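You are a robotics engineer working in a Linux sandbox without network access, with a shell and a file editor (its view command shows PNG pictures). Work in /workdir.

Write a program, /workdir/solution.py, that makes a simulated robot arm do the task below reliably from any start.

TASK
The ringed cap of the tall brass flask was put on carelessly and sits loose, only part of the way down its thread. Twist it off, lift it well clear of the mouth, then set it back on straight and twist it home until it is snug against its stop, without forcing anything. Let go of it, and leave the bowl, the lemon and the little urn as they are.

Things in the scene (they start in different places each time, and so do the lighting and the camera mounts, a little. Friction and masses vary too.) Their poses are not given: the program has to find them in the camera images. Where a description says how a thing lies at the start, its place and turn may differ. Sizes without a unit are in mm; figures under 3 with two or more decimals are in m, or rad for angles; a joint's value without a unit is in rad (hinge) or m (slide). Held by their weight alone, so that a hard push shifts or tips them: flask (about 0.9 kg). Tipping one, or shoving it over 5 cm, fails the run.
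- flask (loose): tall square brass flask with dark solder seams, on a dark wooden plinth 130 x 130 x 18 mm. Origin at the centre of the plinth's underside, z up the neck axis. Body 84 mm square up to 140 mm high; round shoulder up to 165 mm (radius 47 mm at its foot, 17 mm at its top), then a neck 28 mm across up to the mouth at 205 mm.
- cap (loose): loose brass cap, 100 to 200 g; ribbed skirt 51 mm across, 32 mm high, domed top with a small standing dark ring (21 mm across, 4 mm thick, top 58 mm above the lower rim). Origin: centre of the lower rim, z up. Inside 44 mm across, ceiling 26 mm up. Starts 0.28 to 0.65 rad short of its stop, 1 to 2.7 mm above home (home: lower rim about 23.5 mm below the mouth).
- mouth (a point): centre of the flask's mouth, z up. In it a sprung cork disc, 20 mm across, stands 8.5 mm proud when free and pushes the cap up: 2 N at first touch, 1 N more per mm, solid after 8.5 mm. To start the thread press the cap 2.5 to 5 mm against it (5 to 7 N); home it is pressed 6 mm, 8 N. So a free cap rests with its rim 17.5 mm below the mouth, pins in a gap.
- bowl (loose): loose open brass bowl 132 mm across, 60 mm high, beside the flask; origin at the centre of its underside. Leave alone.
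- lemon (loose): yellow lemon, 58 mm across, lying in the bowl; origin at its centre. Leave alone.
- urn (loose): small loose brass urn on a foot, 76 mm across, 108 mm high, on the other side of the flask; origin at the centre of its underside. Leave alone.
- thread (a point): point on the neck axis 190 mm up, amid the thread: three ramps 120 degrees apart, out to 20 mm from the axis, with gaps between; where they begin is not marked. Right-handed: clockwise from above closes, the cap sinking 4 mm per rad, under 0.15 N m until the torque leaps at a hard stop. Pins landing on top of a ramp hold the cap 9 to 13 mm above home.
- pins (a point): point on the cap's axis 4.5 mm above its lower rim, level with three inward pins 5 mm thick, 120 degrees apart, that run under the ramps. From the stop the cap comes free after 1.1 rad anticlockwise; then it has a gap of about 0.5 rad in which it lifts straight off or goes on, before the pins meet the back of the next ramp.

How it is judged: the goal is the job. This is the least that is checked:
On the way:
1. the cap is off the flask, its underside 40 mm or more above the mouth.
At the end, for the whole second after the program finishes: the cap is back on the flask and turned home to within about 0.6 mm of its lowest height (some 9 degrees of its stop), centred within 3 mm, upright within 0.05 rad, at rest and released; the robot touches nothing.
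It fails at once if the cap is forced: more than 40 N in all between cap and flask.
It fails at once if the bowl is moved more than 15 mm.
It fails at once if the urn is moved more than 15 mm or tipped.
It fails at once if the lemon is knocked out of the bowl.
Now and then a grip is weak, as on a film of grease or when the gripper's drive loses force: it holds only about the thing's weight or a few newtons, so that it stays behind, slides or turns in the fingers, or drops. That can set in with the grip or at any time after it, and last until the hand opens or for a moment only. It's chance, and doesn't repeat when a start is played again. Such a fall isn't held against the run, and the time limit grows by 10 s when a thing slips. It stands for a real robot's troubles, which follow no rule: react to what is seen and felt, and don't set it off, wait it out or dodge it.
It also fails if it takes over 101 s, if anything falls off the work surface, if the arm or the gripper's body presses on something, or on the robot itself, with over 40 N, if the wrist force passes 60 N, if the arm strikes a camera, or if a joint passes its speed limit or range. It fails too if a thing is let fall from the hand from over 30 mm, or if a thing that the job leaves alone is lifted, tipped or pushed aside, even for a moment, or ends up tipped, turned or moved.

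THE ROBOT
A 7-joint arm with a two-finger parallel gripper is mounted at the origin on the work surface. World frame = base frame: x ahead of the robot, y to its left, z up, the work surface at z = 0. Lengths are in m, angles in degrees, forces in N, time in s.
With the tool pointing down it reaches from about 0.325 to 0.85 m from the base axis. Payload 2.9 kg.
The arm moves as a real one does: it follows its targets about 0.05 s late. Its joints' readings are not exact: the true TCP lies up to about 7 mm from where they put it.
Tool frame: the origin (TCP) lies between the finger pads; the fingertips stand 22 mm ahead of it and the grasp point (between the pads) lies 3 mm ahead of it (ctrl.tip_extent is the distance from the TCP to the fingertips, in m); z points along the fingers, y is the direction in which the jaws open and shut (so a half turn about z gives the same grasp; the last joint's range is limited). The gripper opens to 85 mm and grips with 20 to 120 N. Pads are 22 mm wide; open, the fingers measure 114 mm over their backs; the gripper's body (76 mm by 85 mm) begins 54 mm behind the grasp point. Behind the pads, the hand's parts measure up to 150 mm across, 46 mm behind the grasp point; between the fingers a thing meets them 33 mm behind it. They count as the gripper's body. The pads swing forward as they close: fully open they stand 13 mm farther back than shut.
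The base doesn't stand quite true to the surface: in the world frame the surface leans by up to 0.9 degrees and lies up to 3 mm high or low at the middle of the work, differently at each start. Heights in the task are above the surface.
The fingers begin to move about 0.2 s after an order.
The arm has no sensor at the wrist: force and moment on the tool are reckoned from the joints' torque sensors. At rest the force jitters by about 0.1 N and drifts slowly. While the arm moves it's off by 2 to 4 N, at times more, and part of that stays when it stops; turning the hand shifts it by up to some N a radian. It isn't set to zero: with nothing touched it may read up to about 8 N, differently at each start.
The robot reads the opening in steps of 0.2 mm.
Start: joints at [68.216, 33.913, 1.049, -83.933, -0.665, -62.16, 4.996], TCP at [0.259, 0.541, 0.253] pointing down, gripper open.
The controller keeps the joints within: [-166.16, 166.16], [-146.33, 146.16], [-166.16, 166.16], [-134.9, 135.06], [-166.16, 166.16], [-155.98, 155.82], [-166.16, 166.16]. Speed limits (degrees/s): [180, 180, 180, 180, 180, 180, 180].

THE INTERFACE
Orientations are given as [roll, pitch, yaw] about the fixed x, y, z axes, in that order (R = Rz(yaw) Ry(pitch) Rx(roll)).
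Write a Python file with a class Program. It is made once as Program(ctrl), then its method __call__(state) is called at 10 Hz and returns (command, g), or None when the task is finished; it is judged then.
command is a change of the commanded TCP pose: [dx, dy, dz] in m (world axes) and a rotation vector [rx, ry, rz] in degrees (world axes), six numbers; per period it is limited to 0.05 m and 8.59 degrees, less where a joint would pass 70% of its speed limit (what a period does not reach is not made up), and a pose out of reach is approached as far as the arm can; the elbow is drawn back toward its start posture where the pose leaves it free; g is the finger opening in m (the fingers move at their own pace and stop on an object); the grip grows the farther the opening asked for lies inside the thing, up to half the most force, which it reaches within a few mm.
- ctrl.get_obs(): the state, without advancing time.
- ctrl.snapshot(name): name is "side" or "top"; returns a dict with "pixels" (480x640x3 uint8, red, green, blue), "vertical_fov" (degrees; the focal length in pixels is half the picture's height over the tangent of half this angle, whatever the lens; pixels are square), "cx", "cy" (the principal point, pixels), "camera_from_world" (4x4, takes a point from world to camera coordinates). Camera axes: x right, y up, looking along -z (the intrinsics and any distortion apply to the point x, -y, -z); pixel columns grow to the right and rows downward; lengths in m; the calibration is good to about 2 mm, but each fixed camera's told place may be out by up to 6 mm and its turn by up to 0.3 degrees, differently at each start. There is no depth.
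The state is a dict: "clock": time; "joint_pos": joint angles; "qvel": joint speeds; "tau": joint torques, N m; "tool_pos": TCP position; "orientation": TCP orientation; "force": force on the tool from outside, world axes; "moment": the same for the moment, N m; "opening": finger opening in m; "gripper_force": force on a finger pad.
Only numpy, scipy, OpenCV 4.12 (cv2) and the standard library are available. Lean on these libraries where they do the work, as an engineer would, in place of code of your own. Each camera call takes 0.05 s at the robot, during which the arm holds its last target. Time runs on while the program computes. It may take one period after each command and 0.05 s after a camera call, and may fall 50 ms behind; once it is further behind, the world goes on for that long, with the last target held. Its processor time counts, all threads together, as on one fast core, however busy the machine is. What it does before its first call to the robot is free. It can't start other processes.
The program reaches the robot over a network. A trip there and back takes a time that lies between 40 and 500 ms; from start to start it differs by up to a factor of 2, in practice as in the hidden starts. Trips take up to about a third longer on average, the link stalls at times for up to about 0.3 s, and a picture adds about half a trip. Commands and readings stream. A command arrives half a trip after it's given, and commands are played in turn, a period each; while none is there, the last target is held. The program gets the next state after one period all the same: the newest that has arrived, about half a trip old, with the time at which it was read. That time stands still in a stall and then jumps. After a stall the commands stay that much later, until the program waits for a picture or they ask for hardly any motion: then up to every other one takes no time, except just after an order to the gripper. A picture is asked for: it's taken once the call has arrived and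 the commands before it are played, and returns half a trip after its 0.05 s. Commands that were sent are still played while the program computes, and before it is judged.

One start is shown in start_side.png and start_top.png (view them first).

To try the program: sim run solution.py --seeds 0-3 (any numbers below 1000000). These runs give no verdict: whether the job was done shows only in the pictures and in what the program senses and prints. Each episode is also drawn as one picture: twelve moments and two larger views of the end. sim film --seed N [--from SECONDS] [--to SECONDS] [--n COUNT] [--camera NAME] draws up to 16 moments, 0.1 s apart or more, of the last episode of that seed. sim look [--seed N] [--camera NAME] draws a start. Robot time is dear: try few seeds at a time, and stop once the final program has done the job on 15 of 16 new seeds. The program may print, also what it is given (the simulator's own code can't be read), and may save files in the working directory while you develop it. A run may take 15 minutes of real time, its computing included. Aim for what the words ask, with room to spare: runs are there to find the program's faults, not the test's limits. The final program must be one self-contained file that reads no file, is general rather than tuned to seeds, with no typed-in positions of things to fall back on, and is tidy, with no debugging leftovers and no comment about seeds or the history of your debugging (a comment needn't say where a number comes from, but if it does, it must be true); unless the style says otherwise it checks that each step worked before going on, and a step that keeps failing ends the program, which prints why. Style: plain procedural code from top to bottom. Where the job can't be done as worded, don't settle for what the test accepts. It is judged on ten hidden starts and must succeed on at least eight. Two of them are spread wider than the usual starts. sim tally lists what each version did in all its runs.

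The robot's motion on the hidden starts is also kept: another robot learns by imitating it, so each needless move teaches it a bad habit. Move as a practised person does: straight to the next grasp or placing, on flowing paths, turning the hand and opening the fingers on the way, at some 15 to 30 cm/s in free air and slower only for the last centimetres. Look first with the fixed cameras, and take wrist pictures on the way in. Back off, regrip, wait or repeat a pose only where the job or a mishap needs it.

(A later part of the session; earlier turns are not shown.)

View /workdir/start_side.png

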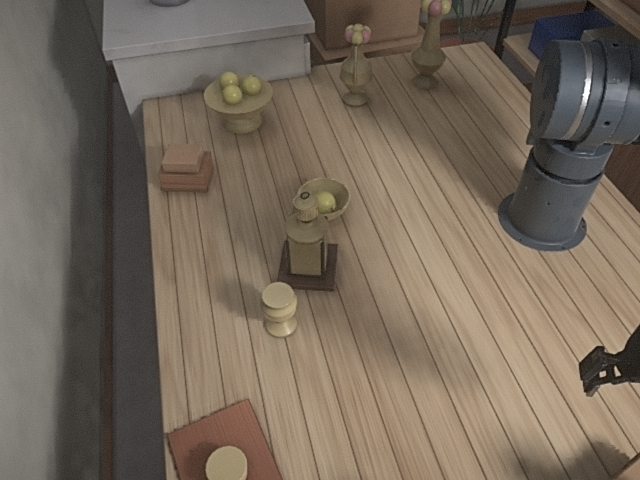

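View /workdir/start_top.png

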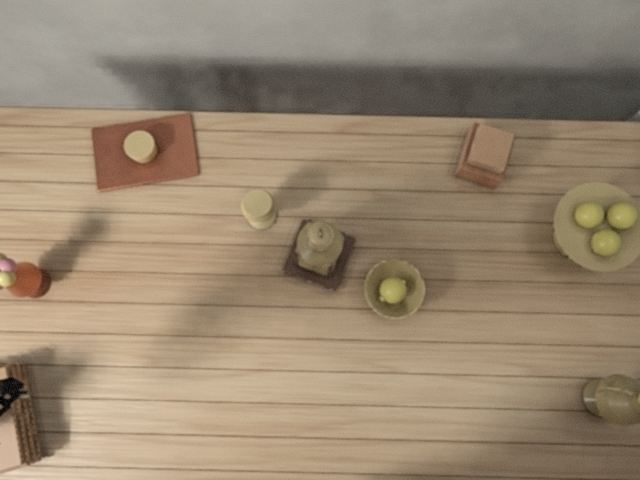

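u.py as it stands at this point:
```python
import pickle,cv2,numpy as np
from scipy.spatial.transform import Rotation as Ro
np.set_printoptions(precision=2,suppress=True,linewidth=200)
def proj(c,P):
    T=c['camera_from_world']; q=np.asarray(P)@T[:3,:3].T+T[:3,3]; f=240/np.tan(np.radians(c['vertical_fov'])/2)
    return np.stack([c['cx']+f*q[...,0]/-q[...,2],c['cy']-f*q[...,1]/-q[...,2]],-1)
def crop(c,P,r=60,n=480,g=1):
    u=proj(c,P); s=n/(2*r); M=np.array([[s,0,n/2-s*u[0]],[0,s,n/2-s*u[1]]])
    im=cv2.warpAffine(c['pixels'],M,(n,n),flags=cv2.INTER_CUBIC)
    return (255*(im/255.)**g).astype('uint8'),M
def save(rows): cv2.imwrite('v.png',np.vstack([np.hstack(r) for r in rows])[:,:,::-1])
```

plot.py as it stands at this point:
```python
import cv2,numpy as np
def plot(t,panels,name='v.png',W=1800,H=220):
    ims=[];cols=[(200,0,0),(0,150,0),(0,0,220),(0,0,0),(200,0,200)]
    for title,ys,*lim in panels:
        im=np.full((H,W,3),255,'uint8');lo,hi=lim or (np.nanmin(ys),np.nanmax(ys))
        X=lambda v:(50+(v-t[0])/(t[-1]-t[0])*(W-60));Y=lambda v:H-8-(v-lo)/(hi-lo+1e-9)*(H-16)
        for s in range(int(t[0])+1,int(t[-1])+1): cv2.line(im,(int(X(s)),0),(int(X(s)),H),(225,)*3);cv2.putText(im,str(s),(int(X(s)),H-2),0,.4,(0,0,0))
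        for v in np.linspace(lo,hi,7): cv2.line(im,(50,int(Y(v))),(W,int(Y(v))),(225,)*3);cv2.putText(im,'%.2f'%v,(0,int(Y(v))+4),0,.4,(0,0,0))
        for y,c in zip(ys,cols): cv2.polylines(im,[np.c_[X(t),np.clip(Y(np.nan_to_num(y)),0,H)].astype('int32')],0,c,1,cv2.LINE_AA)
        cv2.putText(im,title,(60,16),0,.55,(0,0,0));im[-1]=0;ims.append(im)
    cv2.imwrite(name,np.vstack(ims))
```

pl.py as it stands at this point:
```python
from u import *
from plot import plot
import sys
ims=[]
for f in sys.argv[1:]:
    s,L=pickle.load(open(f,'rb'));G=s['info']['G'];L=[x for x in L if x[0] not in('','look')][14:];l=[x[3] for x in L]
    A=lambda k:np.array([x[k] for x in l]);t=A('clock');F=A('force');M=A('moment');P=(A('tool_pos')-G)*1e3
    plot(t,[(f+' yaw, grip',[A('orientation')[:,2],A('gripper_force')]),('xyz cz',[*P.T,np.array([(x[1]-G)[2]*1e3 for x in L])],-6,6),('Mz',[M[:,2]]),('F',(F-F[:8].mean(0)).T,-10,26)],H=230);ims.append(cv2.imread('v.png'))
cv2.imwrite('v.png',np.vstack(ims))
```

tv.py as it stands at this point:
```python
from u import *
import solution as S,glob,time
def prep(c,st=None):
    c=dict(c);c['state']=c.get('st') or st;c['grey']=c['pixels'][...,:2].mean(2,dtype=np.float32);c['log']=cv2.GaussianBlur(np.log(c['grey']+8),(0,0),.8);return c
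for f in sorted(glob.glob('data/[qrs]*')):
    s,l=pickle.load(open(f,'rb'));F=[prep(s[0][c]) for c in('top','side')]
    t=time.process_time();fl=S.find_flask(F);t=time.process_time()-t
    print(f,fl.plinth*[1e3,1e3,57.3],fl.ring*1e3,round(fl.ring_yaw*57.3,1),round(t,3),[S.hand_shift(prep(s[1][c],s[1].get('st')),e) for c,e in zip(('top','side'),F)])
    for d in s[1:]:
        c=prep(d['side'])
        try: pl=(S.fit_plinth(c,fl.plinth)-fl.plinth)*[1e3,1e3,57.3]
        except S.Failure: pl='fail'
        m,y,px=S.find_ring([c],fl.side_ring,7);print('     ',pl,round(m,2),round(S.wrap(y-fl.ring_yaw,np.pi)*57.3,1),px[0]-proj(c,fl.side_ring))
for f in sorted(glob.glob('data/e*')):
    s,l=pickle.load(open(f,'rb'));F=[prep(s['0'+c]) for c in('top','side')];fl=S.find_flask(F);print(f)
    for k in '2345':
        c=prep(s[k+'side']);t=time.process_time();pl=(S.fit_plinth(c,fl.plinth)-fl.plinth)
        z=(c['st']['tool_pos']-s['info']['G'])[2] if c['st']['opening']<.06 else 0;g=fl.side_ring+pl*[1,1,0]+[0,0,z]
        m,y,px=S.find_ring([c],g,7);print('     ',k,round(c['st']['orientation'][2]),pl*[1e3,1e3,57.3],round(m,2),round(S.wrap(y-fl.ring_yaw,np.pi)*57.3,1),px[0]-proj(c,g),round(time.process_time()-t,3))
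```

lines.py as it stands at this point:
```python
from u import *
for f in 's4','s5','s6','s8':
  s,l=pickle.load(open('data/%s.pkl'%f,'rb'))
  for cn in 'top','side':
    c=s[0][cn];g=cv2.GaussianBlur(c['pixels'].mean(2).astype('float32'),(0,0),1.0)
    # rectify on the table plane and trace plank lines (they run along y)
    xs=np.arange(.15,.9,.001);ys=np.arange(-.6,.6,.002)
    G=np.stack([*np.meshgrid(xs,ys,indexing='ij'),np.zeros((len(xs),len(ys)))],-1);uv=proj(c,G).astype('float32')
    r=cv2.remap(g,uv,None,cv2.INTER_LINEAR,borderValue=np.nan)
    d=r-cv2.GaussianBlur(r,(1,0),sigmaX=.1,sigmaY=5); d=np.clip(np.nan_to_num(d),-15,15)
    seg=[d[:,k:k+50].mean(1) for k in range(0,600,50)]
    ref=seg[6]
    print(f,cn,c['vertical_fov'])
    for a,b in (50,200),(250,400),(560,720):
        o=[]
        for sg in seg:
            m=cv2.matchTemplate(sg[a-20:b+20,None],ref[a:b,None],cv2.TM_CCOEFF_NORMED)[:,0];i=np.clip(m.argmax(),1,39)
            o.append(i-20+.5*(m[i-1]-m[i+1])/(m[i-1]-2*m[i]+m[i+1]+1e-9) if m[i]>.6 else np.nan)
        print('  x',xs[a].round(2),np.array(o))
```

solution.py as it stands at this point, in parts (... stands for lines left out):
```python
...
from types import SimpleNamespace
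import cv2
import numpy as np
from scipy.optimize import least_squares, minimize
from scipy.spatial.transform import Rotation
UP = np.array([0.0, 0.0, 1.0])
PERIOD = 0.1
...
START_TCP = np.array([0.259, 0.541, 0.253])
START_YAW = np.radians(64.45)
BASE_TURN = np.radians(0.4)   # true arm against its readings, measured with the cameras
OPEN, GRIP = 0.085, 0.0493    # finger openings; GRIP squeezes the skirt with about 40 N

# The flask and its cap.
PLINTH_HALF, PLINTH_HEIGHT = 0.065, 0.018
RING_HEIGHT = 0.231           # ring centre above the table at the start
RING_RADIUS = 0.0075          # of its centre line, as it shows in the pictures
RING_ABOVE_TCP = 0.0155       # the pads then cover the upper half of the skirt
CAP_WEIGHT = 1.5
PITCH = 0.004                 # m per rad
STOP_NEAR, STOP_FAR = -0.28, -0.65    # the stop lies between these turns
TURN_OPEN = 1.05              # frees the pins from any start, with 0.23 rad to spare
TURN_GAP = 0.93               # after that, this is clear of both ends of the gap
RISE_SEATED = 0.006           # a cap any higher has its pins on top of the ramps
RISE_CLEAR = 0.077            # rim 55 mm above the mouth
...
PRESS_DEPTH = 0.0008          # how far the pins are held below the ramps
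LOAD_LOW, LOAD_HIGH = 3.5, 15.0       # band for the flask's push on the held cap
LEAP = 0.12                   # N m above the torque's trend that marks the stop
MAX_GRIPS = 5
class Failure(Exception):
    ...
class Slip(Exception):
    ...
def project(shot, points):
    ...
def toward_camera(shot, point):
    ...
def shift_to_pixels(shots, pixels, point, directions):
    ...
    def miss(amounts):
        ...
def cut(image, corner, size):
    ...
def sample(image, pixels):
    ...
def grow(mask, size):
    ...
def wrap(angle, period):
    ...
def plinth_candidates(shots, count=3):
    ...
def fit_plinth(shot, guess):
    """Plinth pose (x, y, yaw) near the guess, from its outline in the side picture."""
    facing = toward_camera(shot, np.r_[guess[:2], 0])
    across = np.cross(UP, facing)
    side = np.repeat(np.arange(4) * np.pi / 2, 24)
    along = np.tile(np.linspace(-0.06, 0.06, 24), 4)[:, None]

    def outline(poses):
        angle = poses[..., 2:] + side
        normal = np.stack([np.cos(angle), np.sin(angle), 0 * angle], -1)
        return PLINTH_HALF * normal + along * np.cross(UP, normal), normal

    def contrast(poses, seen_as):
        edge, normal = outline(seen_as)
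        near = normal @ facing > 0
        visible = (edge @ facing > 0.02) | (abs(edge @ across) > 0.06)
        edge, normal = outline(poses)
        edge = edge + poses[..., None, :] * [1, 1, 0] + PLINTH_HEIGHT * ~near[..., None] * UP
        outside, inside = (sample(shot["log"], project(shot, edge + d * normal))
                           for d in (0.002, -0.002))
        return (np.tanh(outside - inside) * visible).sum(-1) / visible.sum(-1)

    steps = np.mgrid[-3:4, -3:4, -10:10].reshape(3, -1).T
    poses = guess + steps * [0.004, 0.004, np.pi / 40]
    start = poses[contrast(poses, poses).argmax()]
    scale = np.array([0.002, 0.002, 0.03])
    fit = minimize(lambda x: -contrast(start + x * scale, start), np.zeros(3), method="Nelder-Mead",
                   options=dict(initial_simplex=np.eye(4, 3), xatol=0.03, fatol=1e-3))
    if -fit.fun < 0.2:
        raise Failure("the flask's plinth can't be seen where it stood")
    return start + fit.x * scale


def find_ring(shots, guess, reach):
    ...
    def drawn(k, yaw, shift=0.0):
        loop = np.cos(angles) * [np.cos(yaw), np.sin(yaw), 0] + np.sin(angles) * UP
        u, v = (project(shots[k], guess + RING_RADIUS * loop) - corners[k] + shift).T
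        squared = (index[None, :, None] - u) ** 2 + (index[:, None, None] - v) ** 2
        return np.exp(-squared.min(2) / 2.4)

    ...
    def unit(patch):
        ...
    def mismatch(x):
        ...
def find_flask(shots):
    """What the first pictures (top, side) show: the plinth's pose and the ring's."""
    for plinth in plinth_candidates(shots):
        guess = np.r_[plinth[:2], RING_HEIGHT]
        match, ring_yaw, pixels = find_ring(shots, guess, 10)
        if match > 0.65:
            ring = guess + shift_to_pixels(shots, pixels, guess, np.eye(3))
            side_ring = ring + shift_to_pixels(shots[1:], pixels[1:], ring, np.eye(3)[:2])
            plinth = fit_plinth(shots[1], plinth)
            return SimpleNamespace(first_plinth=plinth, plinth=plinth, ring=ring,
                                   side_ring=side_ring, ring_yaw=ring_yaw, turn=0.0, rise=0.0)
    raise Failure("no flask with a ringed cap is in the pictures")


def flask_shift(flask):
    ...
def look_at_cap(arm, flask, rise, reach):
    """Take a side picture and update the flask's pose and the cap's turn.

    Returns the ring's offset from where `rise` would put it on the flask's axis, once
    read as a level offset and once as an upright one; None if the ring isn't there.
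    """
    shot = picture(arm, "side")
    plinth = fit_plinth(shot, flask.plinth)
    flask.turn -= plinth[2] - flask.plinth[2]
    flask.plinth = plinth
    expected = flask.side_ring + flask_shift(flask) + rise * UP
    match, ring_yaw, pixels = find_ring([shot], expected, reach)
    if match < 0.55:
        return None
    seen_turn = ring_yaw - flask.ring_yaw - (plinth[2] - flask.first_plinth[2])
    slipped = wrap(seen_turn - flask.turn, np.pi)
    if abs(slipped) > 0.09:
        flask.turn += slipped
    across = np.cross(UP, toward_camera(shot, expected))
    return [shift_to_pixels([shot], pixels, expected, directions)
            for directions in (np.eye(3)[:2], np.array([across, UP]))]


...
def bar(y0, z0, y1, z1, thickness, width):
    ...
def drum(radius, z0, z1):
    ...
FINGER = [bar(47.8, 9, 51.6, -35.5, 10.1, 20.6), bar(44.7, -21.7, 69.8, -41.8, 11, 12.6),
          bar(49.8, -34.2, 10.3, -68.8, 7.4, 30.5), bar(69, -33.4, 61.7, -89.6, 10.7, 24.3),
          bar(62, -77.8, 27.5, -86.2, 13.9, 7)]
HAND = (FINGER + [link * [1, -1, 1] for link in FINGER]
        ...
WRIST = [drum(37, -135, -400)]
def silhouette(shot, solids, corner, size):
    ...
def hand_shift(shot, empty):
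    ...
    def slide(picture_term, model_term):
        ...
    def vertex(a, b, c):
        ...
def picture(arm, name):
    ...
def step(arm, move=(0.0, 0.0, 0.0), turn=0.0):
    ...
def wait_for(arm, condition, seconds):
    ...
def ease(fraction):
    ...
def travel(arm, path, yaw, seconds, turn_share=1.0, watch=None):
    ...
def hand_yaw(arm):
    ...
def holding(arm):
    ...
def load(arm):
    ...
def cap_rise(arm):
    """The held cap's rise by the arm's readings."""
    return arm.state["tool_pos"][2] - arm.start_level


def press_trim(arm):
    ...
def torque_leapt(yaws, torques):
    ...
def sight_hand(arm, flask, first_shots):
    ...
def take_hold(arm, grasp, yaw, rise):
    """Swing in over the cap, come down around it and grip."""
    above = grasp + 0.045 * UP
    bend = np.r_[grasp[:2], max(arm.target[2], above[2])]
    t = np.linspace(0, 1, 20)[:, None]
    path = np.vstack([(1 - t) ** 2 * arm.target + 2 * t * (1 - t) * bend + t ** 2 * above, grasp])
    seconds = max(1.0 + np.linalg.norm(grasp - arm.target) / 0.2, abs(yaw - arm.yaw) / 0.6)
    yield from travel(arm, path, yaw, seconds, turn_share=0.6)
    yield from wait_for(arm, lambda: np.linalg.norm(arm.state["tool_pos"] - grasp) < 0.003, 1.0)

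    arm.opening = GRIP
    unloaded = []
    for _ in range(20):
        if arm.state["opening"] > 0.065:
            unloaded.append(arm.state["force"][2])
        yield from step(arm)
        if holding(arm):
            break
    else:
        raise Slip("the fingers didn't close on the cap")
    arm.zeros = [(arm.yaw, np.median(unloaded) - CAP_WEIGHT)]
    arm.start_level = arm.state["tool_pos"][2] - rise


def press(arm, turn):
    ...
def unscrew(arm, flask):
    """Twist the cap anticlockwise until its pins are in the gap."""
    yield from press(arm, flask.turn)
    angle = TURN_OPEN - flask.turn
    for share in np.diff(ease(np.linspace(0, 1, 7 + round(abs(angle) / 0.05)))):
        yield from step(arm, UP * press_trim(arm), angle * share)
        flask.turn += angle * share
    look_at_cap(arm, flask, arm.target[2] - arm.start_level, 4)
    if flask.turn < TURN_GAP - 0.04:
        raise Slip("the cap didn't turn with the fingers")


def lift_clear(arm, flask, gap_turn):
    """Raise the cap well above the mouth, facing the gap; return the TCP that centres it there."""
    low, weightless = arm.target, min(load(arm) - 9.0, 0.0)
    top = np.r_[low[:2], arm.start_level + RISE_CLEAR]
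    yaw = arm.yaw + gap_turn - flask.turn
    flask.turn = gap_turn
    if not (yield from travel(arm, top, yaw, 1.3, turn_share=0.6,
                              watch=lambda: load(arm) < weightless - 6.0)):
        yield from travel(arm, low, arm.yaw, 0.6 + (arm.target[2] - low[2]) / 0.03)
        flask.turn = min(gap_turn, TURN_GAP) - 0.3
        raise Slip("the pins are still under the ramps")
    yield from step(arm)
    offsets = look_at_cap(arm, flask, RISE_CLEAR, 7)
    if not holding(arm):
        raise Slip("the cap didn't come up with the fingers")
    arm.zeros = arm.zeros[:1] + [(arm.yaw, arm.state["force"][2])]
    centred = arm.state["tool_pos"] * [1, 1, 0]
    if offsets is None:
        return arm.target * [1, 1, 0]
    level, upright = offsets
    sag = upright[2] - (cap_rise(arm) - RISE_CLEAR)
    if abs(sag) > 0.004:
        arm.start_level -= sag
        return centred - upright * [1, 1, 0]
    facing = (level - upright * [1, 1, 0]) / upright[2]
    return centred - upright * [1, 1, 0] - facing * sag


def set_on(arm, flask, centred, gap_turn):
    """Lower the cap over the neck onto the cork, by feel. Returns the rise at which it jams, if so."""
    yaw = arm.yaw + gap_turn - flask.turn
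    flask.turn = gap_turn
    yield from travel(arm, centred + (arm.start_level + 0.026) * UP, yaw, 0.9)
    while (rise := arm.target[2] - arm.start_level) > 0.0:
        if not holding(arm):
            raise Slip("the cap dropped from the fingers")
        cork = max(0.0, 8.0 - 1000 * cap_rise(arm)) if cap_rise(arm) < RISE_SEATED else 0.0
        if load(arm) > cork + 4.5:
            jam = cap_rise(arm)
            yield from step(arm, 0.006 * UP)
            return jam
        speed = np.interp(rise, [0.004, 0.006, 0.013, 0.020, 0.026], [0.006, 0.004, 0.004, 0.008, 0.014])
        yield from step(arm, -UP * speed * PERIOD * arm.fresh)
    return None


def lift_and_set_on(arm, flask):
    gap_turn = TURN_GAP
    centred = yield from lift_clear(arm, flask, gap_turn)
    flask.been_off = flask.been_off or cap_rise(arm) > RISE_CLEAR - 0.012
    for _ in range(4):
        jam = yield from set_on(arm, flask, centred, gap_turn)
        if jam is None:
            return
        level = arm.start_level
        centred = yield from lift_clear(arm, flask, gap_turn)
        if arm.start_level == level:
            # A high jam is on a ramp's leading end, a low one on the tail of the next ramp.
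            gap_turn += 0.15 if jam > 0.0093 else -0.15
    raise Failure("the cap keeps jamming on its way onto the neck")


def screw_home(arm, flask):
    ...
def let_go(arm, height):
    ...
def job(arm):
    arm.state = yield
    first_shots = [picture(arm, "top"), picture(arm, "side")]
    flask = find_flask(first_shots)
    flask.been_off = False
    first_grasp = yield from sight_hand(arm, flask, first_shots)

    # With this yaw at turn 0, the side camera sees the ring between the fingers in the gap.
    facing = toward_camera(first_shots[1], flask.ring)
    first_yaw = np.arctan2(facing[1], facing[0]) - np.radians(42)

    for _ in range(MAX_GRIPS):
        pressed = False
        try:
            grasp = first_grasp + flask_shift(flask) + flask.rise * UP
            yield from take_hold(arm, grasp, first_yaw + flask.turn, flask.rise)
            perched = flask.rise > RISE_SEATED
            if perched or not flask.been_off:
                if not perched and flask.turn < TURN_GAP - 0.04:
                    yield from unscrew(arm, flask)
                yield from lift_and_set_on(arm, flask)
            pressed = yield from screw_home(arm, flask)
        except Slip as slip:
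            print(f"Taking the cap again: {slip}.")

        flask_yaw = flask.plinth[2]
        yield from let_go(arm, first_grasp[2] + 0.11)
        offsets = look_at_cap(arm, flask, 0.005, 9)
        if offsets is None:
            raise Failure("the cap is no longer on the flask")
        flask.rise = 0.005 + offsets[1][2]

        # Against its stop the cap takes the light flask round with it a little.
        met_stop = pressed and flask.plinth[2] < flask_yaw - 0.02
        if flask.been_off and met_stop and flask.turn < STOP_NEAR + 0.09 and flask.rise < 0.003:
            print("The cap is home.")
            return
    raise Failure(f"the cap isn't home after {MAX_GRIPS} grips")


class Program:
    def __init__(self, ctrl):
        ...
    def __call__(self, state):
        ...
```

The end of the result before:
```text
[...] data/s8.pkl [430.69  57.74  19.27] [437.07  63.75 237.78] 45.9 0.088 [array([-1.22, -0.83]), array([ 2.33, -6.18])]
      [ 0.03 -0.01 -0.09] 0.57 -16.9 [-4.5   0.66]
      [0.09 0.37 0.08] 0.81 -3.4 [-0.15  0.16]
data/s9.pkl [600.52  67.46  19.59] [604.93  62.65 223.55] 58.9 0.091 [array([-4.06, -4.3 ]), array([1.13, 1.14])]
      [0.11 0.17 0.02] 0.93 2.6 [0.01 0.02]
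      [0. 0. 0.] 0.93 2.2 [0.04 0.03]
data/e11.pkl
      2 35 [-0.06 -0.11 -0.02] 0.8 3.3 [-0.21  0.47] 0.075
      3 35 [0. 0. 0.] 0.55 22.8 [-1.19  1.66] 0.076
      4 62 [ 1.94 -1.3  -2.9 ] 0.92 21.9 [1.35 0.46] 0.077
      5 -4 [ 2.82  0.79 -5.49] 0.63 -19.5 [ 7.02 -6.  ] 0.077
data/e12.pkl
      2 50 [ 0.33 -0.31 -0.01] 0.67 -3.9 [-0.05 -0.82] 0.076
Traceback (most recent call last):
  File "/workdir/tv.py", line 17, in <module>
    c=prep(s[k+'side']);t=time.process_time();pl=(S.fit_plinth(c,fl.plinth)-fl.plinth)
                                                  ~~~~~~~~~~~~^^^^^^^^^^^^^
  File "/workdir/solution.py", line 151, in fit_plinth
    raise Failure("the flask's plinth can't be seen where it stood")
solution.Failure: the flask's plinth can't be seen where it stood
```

```bash
cd /workdir; cat > tv2.py <<'E'
from u import *
import glob,types
src=open('solution.py').read()
def prep(c,st=None):
    c=dict(c);c['state']=c.get('st') or st;c['grey']=c['pixels'][...,:2].mean(2,dtype=np.float32);c['log']=cv2.GaussianBlur(np.log(c['grey']+8),(0,0),.8);return c
import solution as S0
D=[]
for f in sorted(glob.glob('data/[qrs]*')):
    s,l=pickle.load(open(f,'rb'));F=[prep(s[0][c]) for c in('top','side')];D.append((F,S0.find_flask(F)))
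for r,w,vz in [(.0075,2.4,1),(.0075,1.5,1),(.007,1.5,1),(.008,1.5,1),(.0075,1.5,.9),(.008,1.5,.85),(.008,1.5,.75),(.0085,1.5,.75),(.0075,1,1)]:
    S=types.ModuleType('S');exec(src.replace('RING_RADIUS = 0.0075','RING_RADIUS = %g'%r).replace('/ 2.4','/ %g'%w).replace('np.sin(angles) * UP','np.sin(angles) * UP*%g'%vz),S.__dict__)
    o=np.array([[S.find_ring([c],fl.side_ring if i else fl.ring,3)[:2] for i,c in enumerate(F)] for F,fl in D])
    print(r,w,vz,o[:,:,0].mean(0).round(3).tolist(),(S.wrap(o[:,1,1]-o[:,0,1],np.pi)*57.3).round(1))
print(o[:,0,1]*57.3)
rows=[]
for f in 'e12','e13':
    s,l=pickle.load(open('data/%s.pkl'%f,'rb'));rows.append([crop(s[k+'side'],s['info']['ring']-[0,0,.08],85,450,.8)[0] for k in '2345'])
save(rows)
E
python3 tv2.py
```

View /workdir/v.png

```text
0.0075 2.4 1 [0.917, 0.874] [ 5.2 -8.5 -0.  -5.3 -3.3 -0.2 -2.6 -0.1  6.4]
0.0075 1.5 1 [0.914, 0.888] [  2.3  -7.1  -1.  -14.5  -2.1  -0.8  -2.4  -1.    3. ]
0.007 1.5 1 [0.925, 0.882] [ 2.9 -7.4 -5.7 -3.7 -2.9 -3.5 -5.6 -2.8  1.4]
0.008 1.5 1 [0.902, 0.877] [  2.   -7.4   3.  -15.8  -1.6   3.4   0.2   0.4   4.1]
0.0075 1.5 0.9 [0.918, 0.889] [ 2.6 -8.2 -2.2 -3.9 -1.6 -2.4 -1.8 -2.   2.8]
0.008 1.5 0.85 [0.903, 0.892] [  2.7  -7.6   0.7 -14.   -0.9   1.1  -0.   -0.9   3.7]
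0.008 1.5 0.75 [0.904, 0.883] [  3.5  -7.2   0.6 -12.4  -0.8   0.8  -1.4  -0.5   3.6]
0.0085 1.5 0.75 [0.89, 0.889] [  3.4  -7.4   3.2 -14.   -0.3   2.7   1.5   0.9   5.1]
0.0075 1 1 [0.894, 0.88] [ -0.7  -7.3  -1.9 -17.1  -1.   -0.9  -1.9  -1.3  -0.5]
[ 57.77 171.57  27.1    8.25   1.16  12.44  13.7   45.9   58.01]
```

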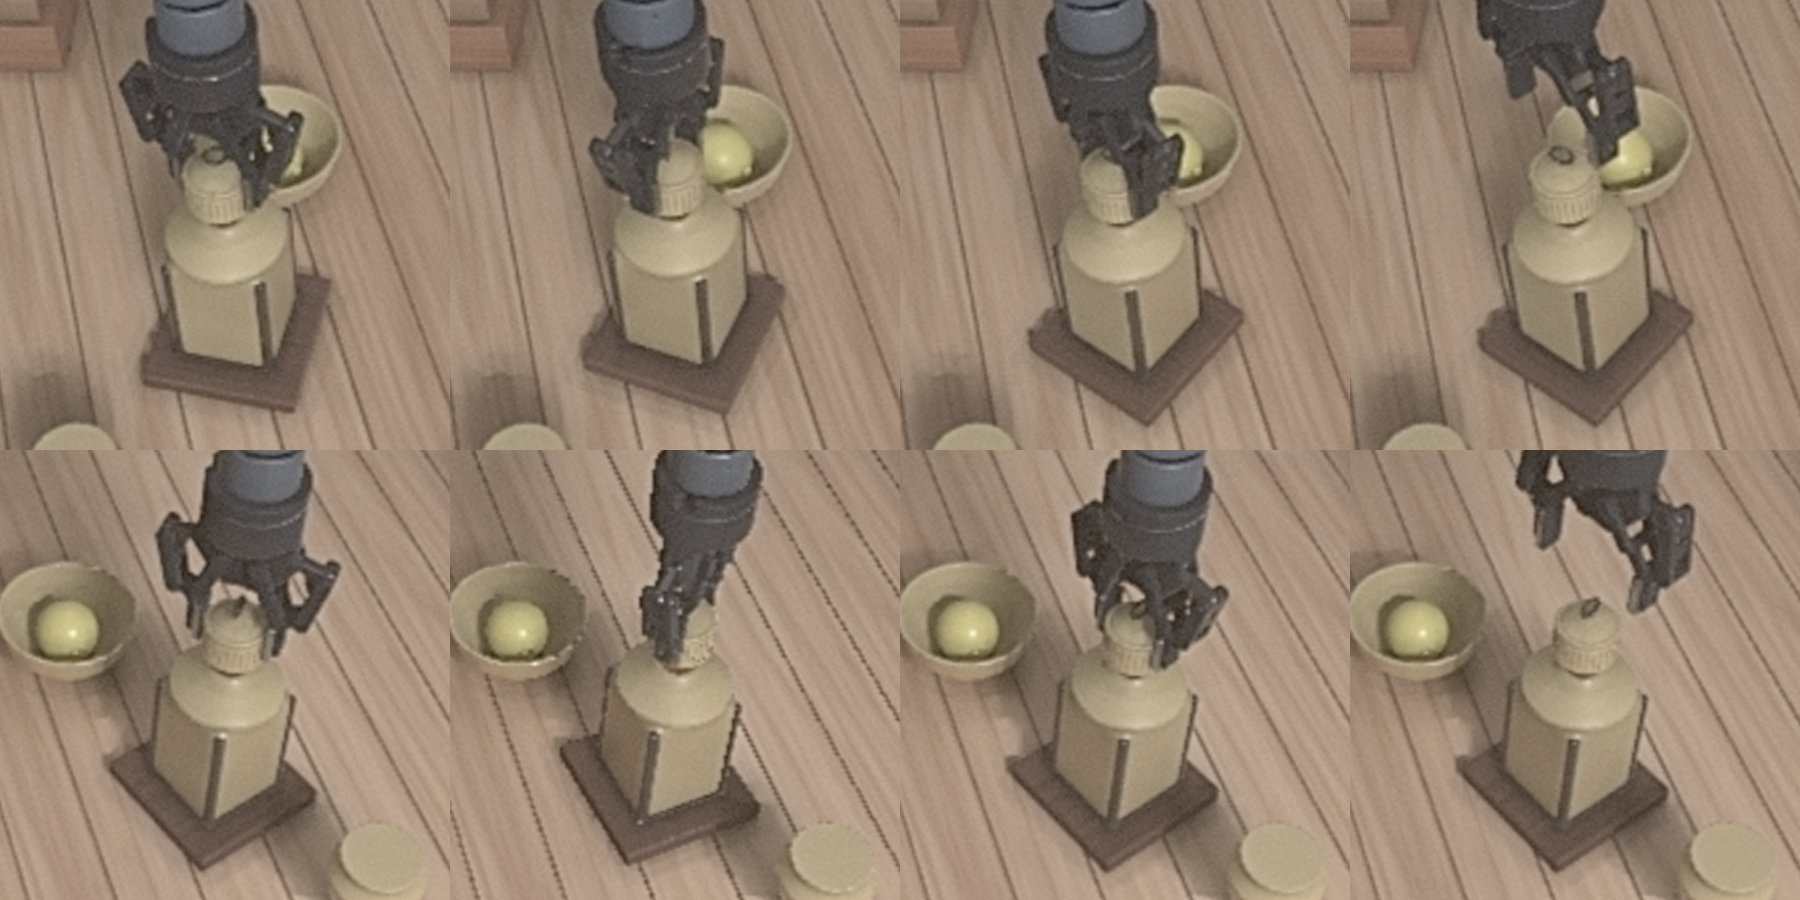

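```bash
cd /workdir; python3 - <<'E'
s=open('solution.py').read()
def rep(a,b):
    global s
    assert a in s,a
    s=s.replace(a,b)
rep("/ 2.4)","/ 1.8)")
rep("-fit.fun < 0.2","-fit.fun < 0.1")
rep("abs(slipped) > 0.09","abs(slipped) > 0.17")
rep("""    look_at_cap(arm, flask, arm.target[2] - arm.start_level, 4)
    if flask.turn < TURN_GAP - 0.04:
        raise Slip("the cap didn't turn with the fingers")
""","""    flask_yaw = flask.plinth[2]
    look_at_cap(arm, flask, arm.target[2] - arm.start_level, 4)
    if flask.plinth[2] > flask_yaw + 0.03 and flask.turn > TURN_GAP - 0.1:
        flask.gap_turn = flask.turn - 0.22    # the pins met the next ramp and nudged the flask
    elif flask.turn < TURN_GAP:
        raise Slip("the cap didn't turn with the fingers")
""")
rep("def lift_clear(arm, flask, gap_turn)","def lift_clear(arm, flask)")
rep("def set_on(arm, flask, centred, gap_turn)","def set_on(arm, flask, centred)")
rep("    yaw = arm.yaw + gap_turn - flask.turn\n    flask.turn = gap_turn\n","    yaw = arm.yaw + flask.gap_turn - flask.turn\n    flask.turn = flask.gap_turn\n")
rep("        flask.turn = min(gap_turn, TURN_GAP) - 0.3\n","        flask.turn -= 0.2\n")
rep("    gap_turn = TURN_GAP\n","")
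rep("lift_clear(arm, flask, gap_turn)","lift_clear(arm, flask)")
rep("set_on(arm, flask, centred, gap_turn)","set_on(arm, flask, centred)")
rep("            gap_turn +=","            flask.gap_turn +=")
rep("    flask.been_off = False\n","")
rep("ring_yaw=ring_yaw, turn=0.0, rise=0.0)","ring_yaw=ring_yaw, turn=0.0, rise=0.0,\n                                   gap_turn=TURN_GAP, been_off=False)")
rep("flask.turn < TURN_GAP - 0.04:\n                    yield","flask.turn < flask.gap_turn - 0.04:\n                    yield")
open('solution.py','w').write(s)
E
cat > wrap.txt <<'E'

import pickle,os
_L=[];_S=[]
_pic=picture
def picture(arm,name):
    s=_pic(arm,name);_S.append((name,{k:v for k,v in s.items() if k not in('grey','log')}));return s
_fr=find_ring
def find_ring(*a):
    r=_fr(*a);_S[-1][1]['ring']=r;return r
_look=look_at_cap
def look_at_cap(arm,flask,rise,reach):
    t0=flask.turn;r=_look(arm,flask,rise,reach);m,y,_=_S[-1][1]['ring'];d=flask.plinth-flask.first_plinth
    print('t%.1f flask %s turn %.2f->%.2f seen %.2f match %.2f'%(arm.state['clock'],(d*[1e3,1e3,57.3]).round(1),t0,flask.turn,flask.turn+wrap(y-flask.ring_yaw-d[2]-flask.turn,np.pi),m),None if r is None else ((r[0][:2]*1e3).round(1),round(float(r[1][2]*1e3),1)))
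    _S[-1][1]['at']=flask.side_ring;return r
_so=set_on
def set_on(arm,flask,c):
    print('  centring',((c-arm.target)[:2]*1e3).round(1));j=yield from _so(arm,flask,c)
    if j is not None: print('  JAM',j)
    return j
_P=Program
class Program(_P):
    def __call__(s,st):
        g=s.steps;arm=g.gi_frame.f_locals['arm'];tag=[]
        while g is not None: tag.append(g.gi_code.co_name);g=g.gi_yieldfrom
        s.tag=tag;s.arm=arm
        r=_P.__call__(s,st)
        _L.append((tag,arm.target.copy(),arm.yaw,st,load(arm) if hasattr(arm,'zeros') else 0,getattr(arm,'start_level',0)))
        if r is None: pickle.dump((_S,_L),open('/workdir/data/last.pkl','wb'))
        return s.hook(r) if r is not None and hasattr(s,'hook') else r
E
cat > go.sh <<'E'
cat solution.py wrap.txt $EXTRA > dev.py
for s in "$@"; do sim run dev.py --seeds $s | grep -v -e '^1 run' -e drawn -e printed:; mv data/last.pkl data/d$s.pkl; done
E
cat > pl.py <<'E'
from u import *
from plot import plot
import sys
ims=[];rows=[]
for f in sys.argv[1:]:
    S,L=pickle.load(open('data/d%s.pkl'%f,'rb'));k=next(i for i,x in enumerate(L) if x[5]);G=L[k][1]*[1,1,0]+[0,0,L[k][5]];L=L[k-10:];l=[x[3] for x in L]
    A=lambda k:np.array([x[k] for x in l]);t=A('clock');F=A('force');M=A('moment');P=(A('tool_pos')-G)*1e3
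    plot(t,[(f+' yaw, grip, z',[A('orientation')[:,2],A('gripper_force'),P[:,2]]),('xyz cz',[*P.T,np.array([(x[1]-G)[2]*1e3 for x in L])],-6,6),('Mz',[M[:,2]]),('Fxy load',[*(F-F[:8].mean(0)).T[:2],np.array([x[4] for x in L])],-10,20)],H=min(230,480//len(sys.argv[1:])));ims.append(cv2.imread('v.png'))
    ss=[s for n,s in S if 'at' in s];r=[crop(s,ss[0]['at']+[0,0,.01],50,300,.7)[0] for s in ss][:6];rows.append(np.hstack(r+[r[0]*0]*(6-len(r)))[:,:,::-1])
cv2.imwrite('v.png',np.vstack(ims));cv2.imwrite('w.png',np.vstack(rows))
E
bash go.sh 4 8; python3 pl.py 4 8
```

View /workdir/v.png

View /workdir/w.png

```text
seed 4: ran (28.86 s, 0.47 s of it while the program computed)
  peaks (forces smoothed over 0.04 s; joint_speed as a share of its limit): {'wrist_N': 23.39, 'joint_speed': 0.17}
    t11.9 flask [ 2.4 -0.5 -0.4] turn 1.05->1.06 seen 1.04 match 0.93 (array([-2.2, -1.3]), 1.7)
    t13.8 flask [ 0.8 -2.2  0.1] turn 0.93->0.92 seen 0.94 match 0.92 (array([-1.4,  0.8]), -0.6)
      centring [ 1.5 -1.5]
    t27.3 flask [ 5.   0.1 -4.4] turn -0.47->-0.39 seen -0.38 match 0.91 (array([1. , 6.1]), -6.8)
    The cap is home.
seed 8: ran (27.12 s, 0.21 s of it while the program computed)
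  peaks (forces smoothed over 0.04 s; joint_speed as a share of its limit): {'wrist_N': 26.44, 'joint_speed': 0.17}
    t9.9 flask [ 0.8  0.9 -0.8] turn 1.05->1.06 seen 0.98 match 0.87 (array([ 0. , -1.9]), 1.7)
    t11.8 flask [ 0.8  0.9 -0.8] turn 0.93->0.93 seen 0.86 match 0.89 (array([-1. , -1.5]), 1.6)
      centring [0.8 0.7]
    t25.7 flask [ 1.8  2.9 -3.5] turn -0.49->-0.45 seen -0.51 match 0.74 (array([2.7, 6.6]), -7.3)
    The cap is home.
```

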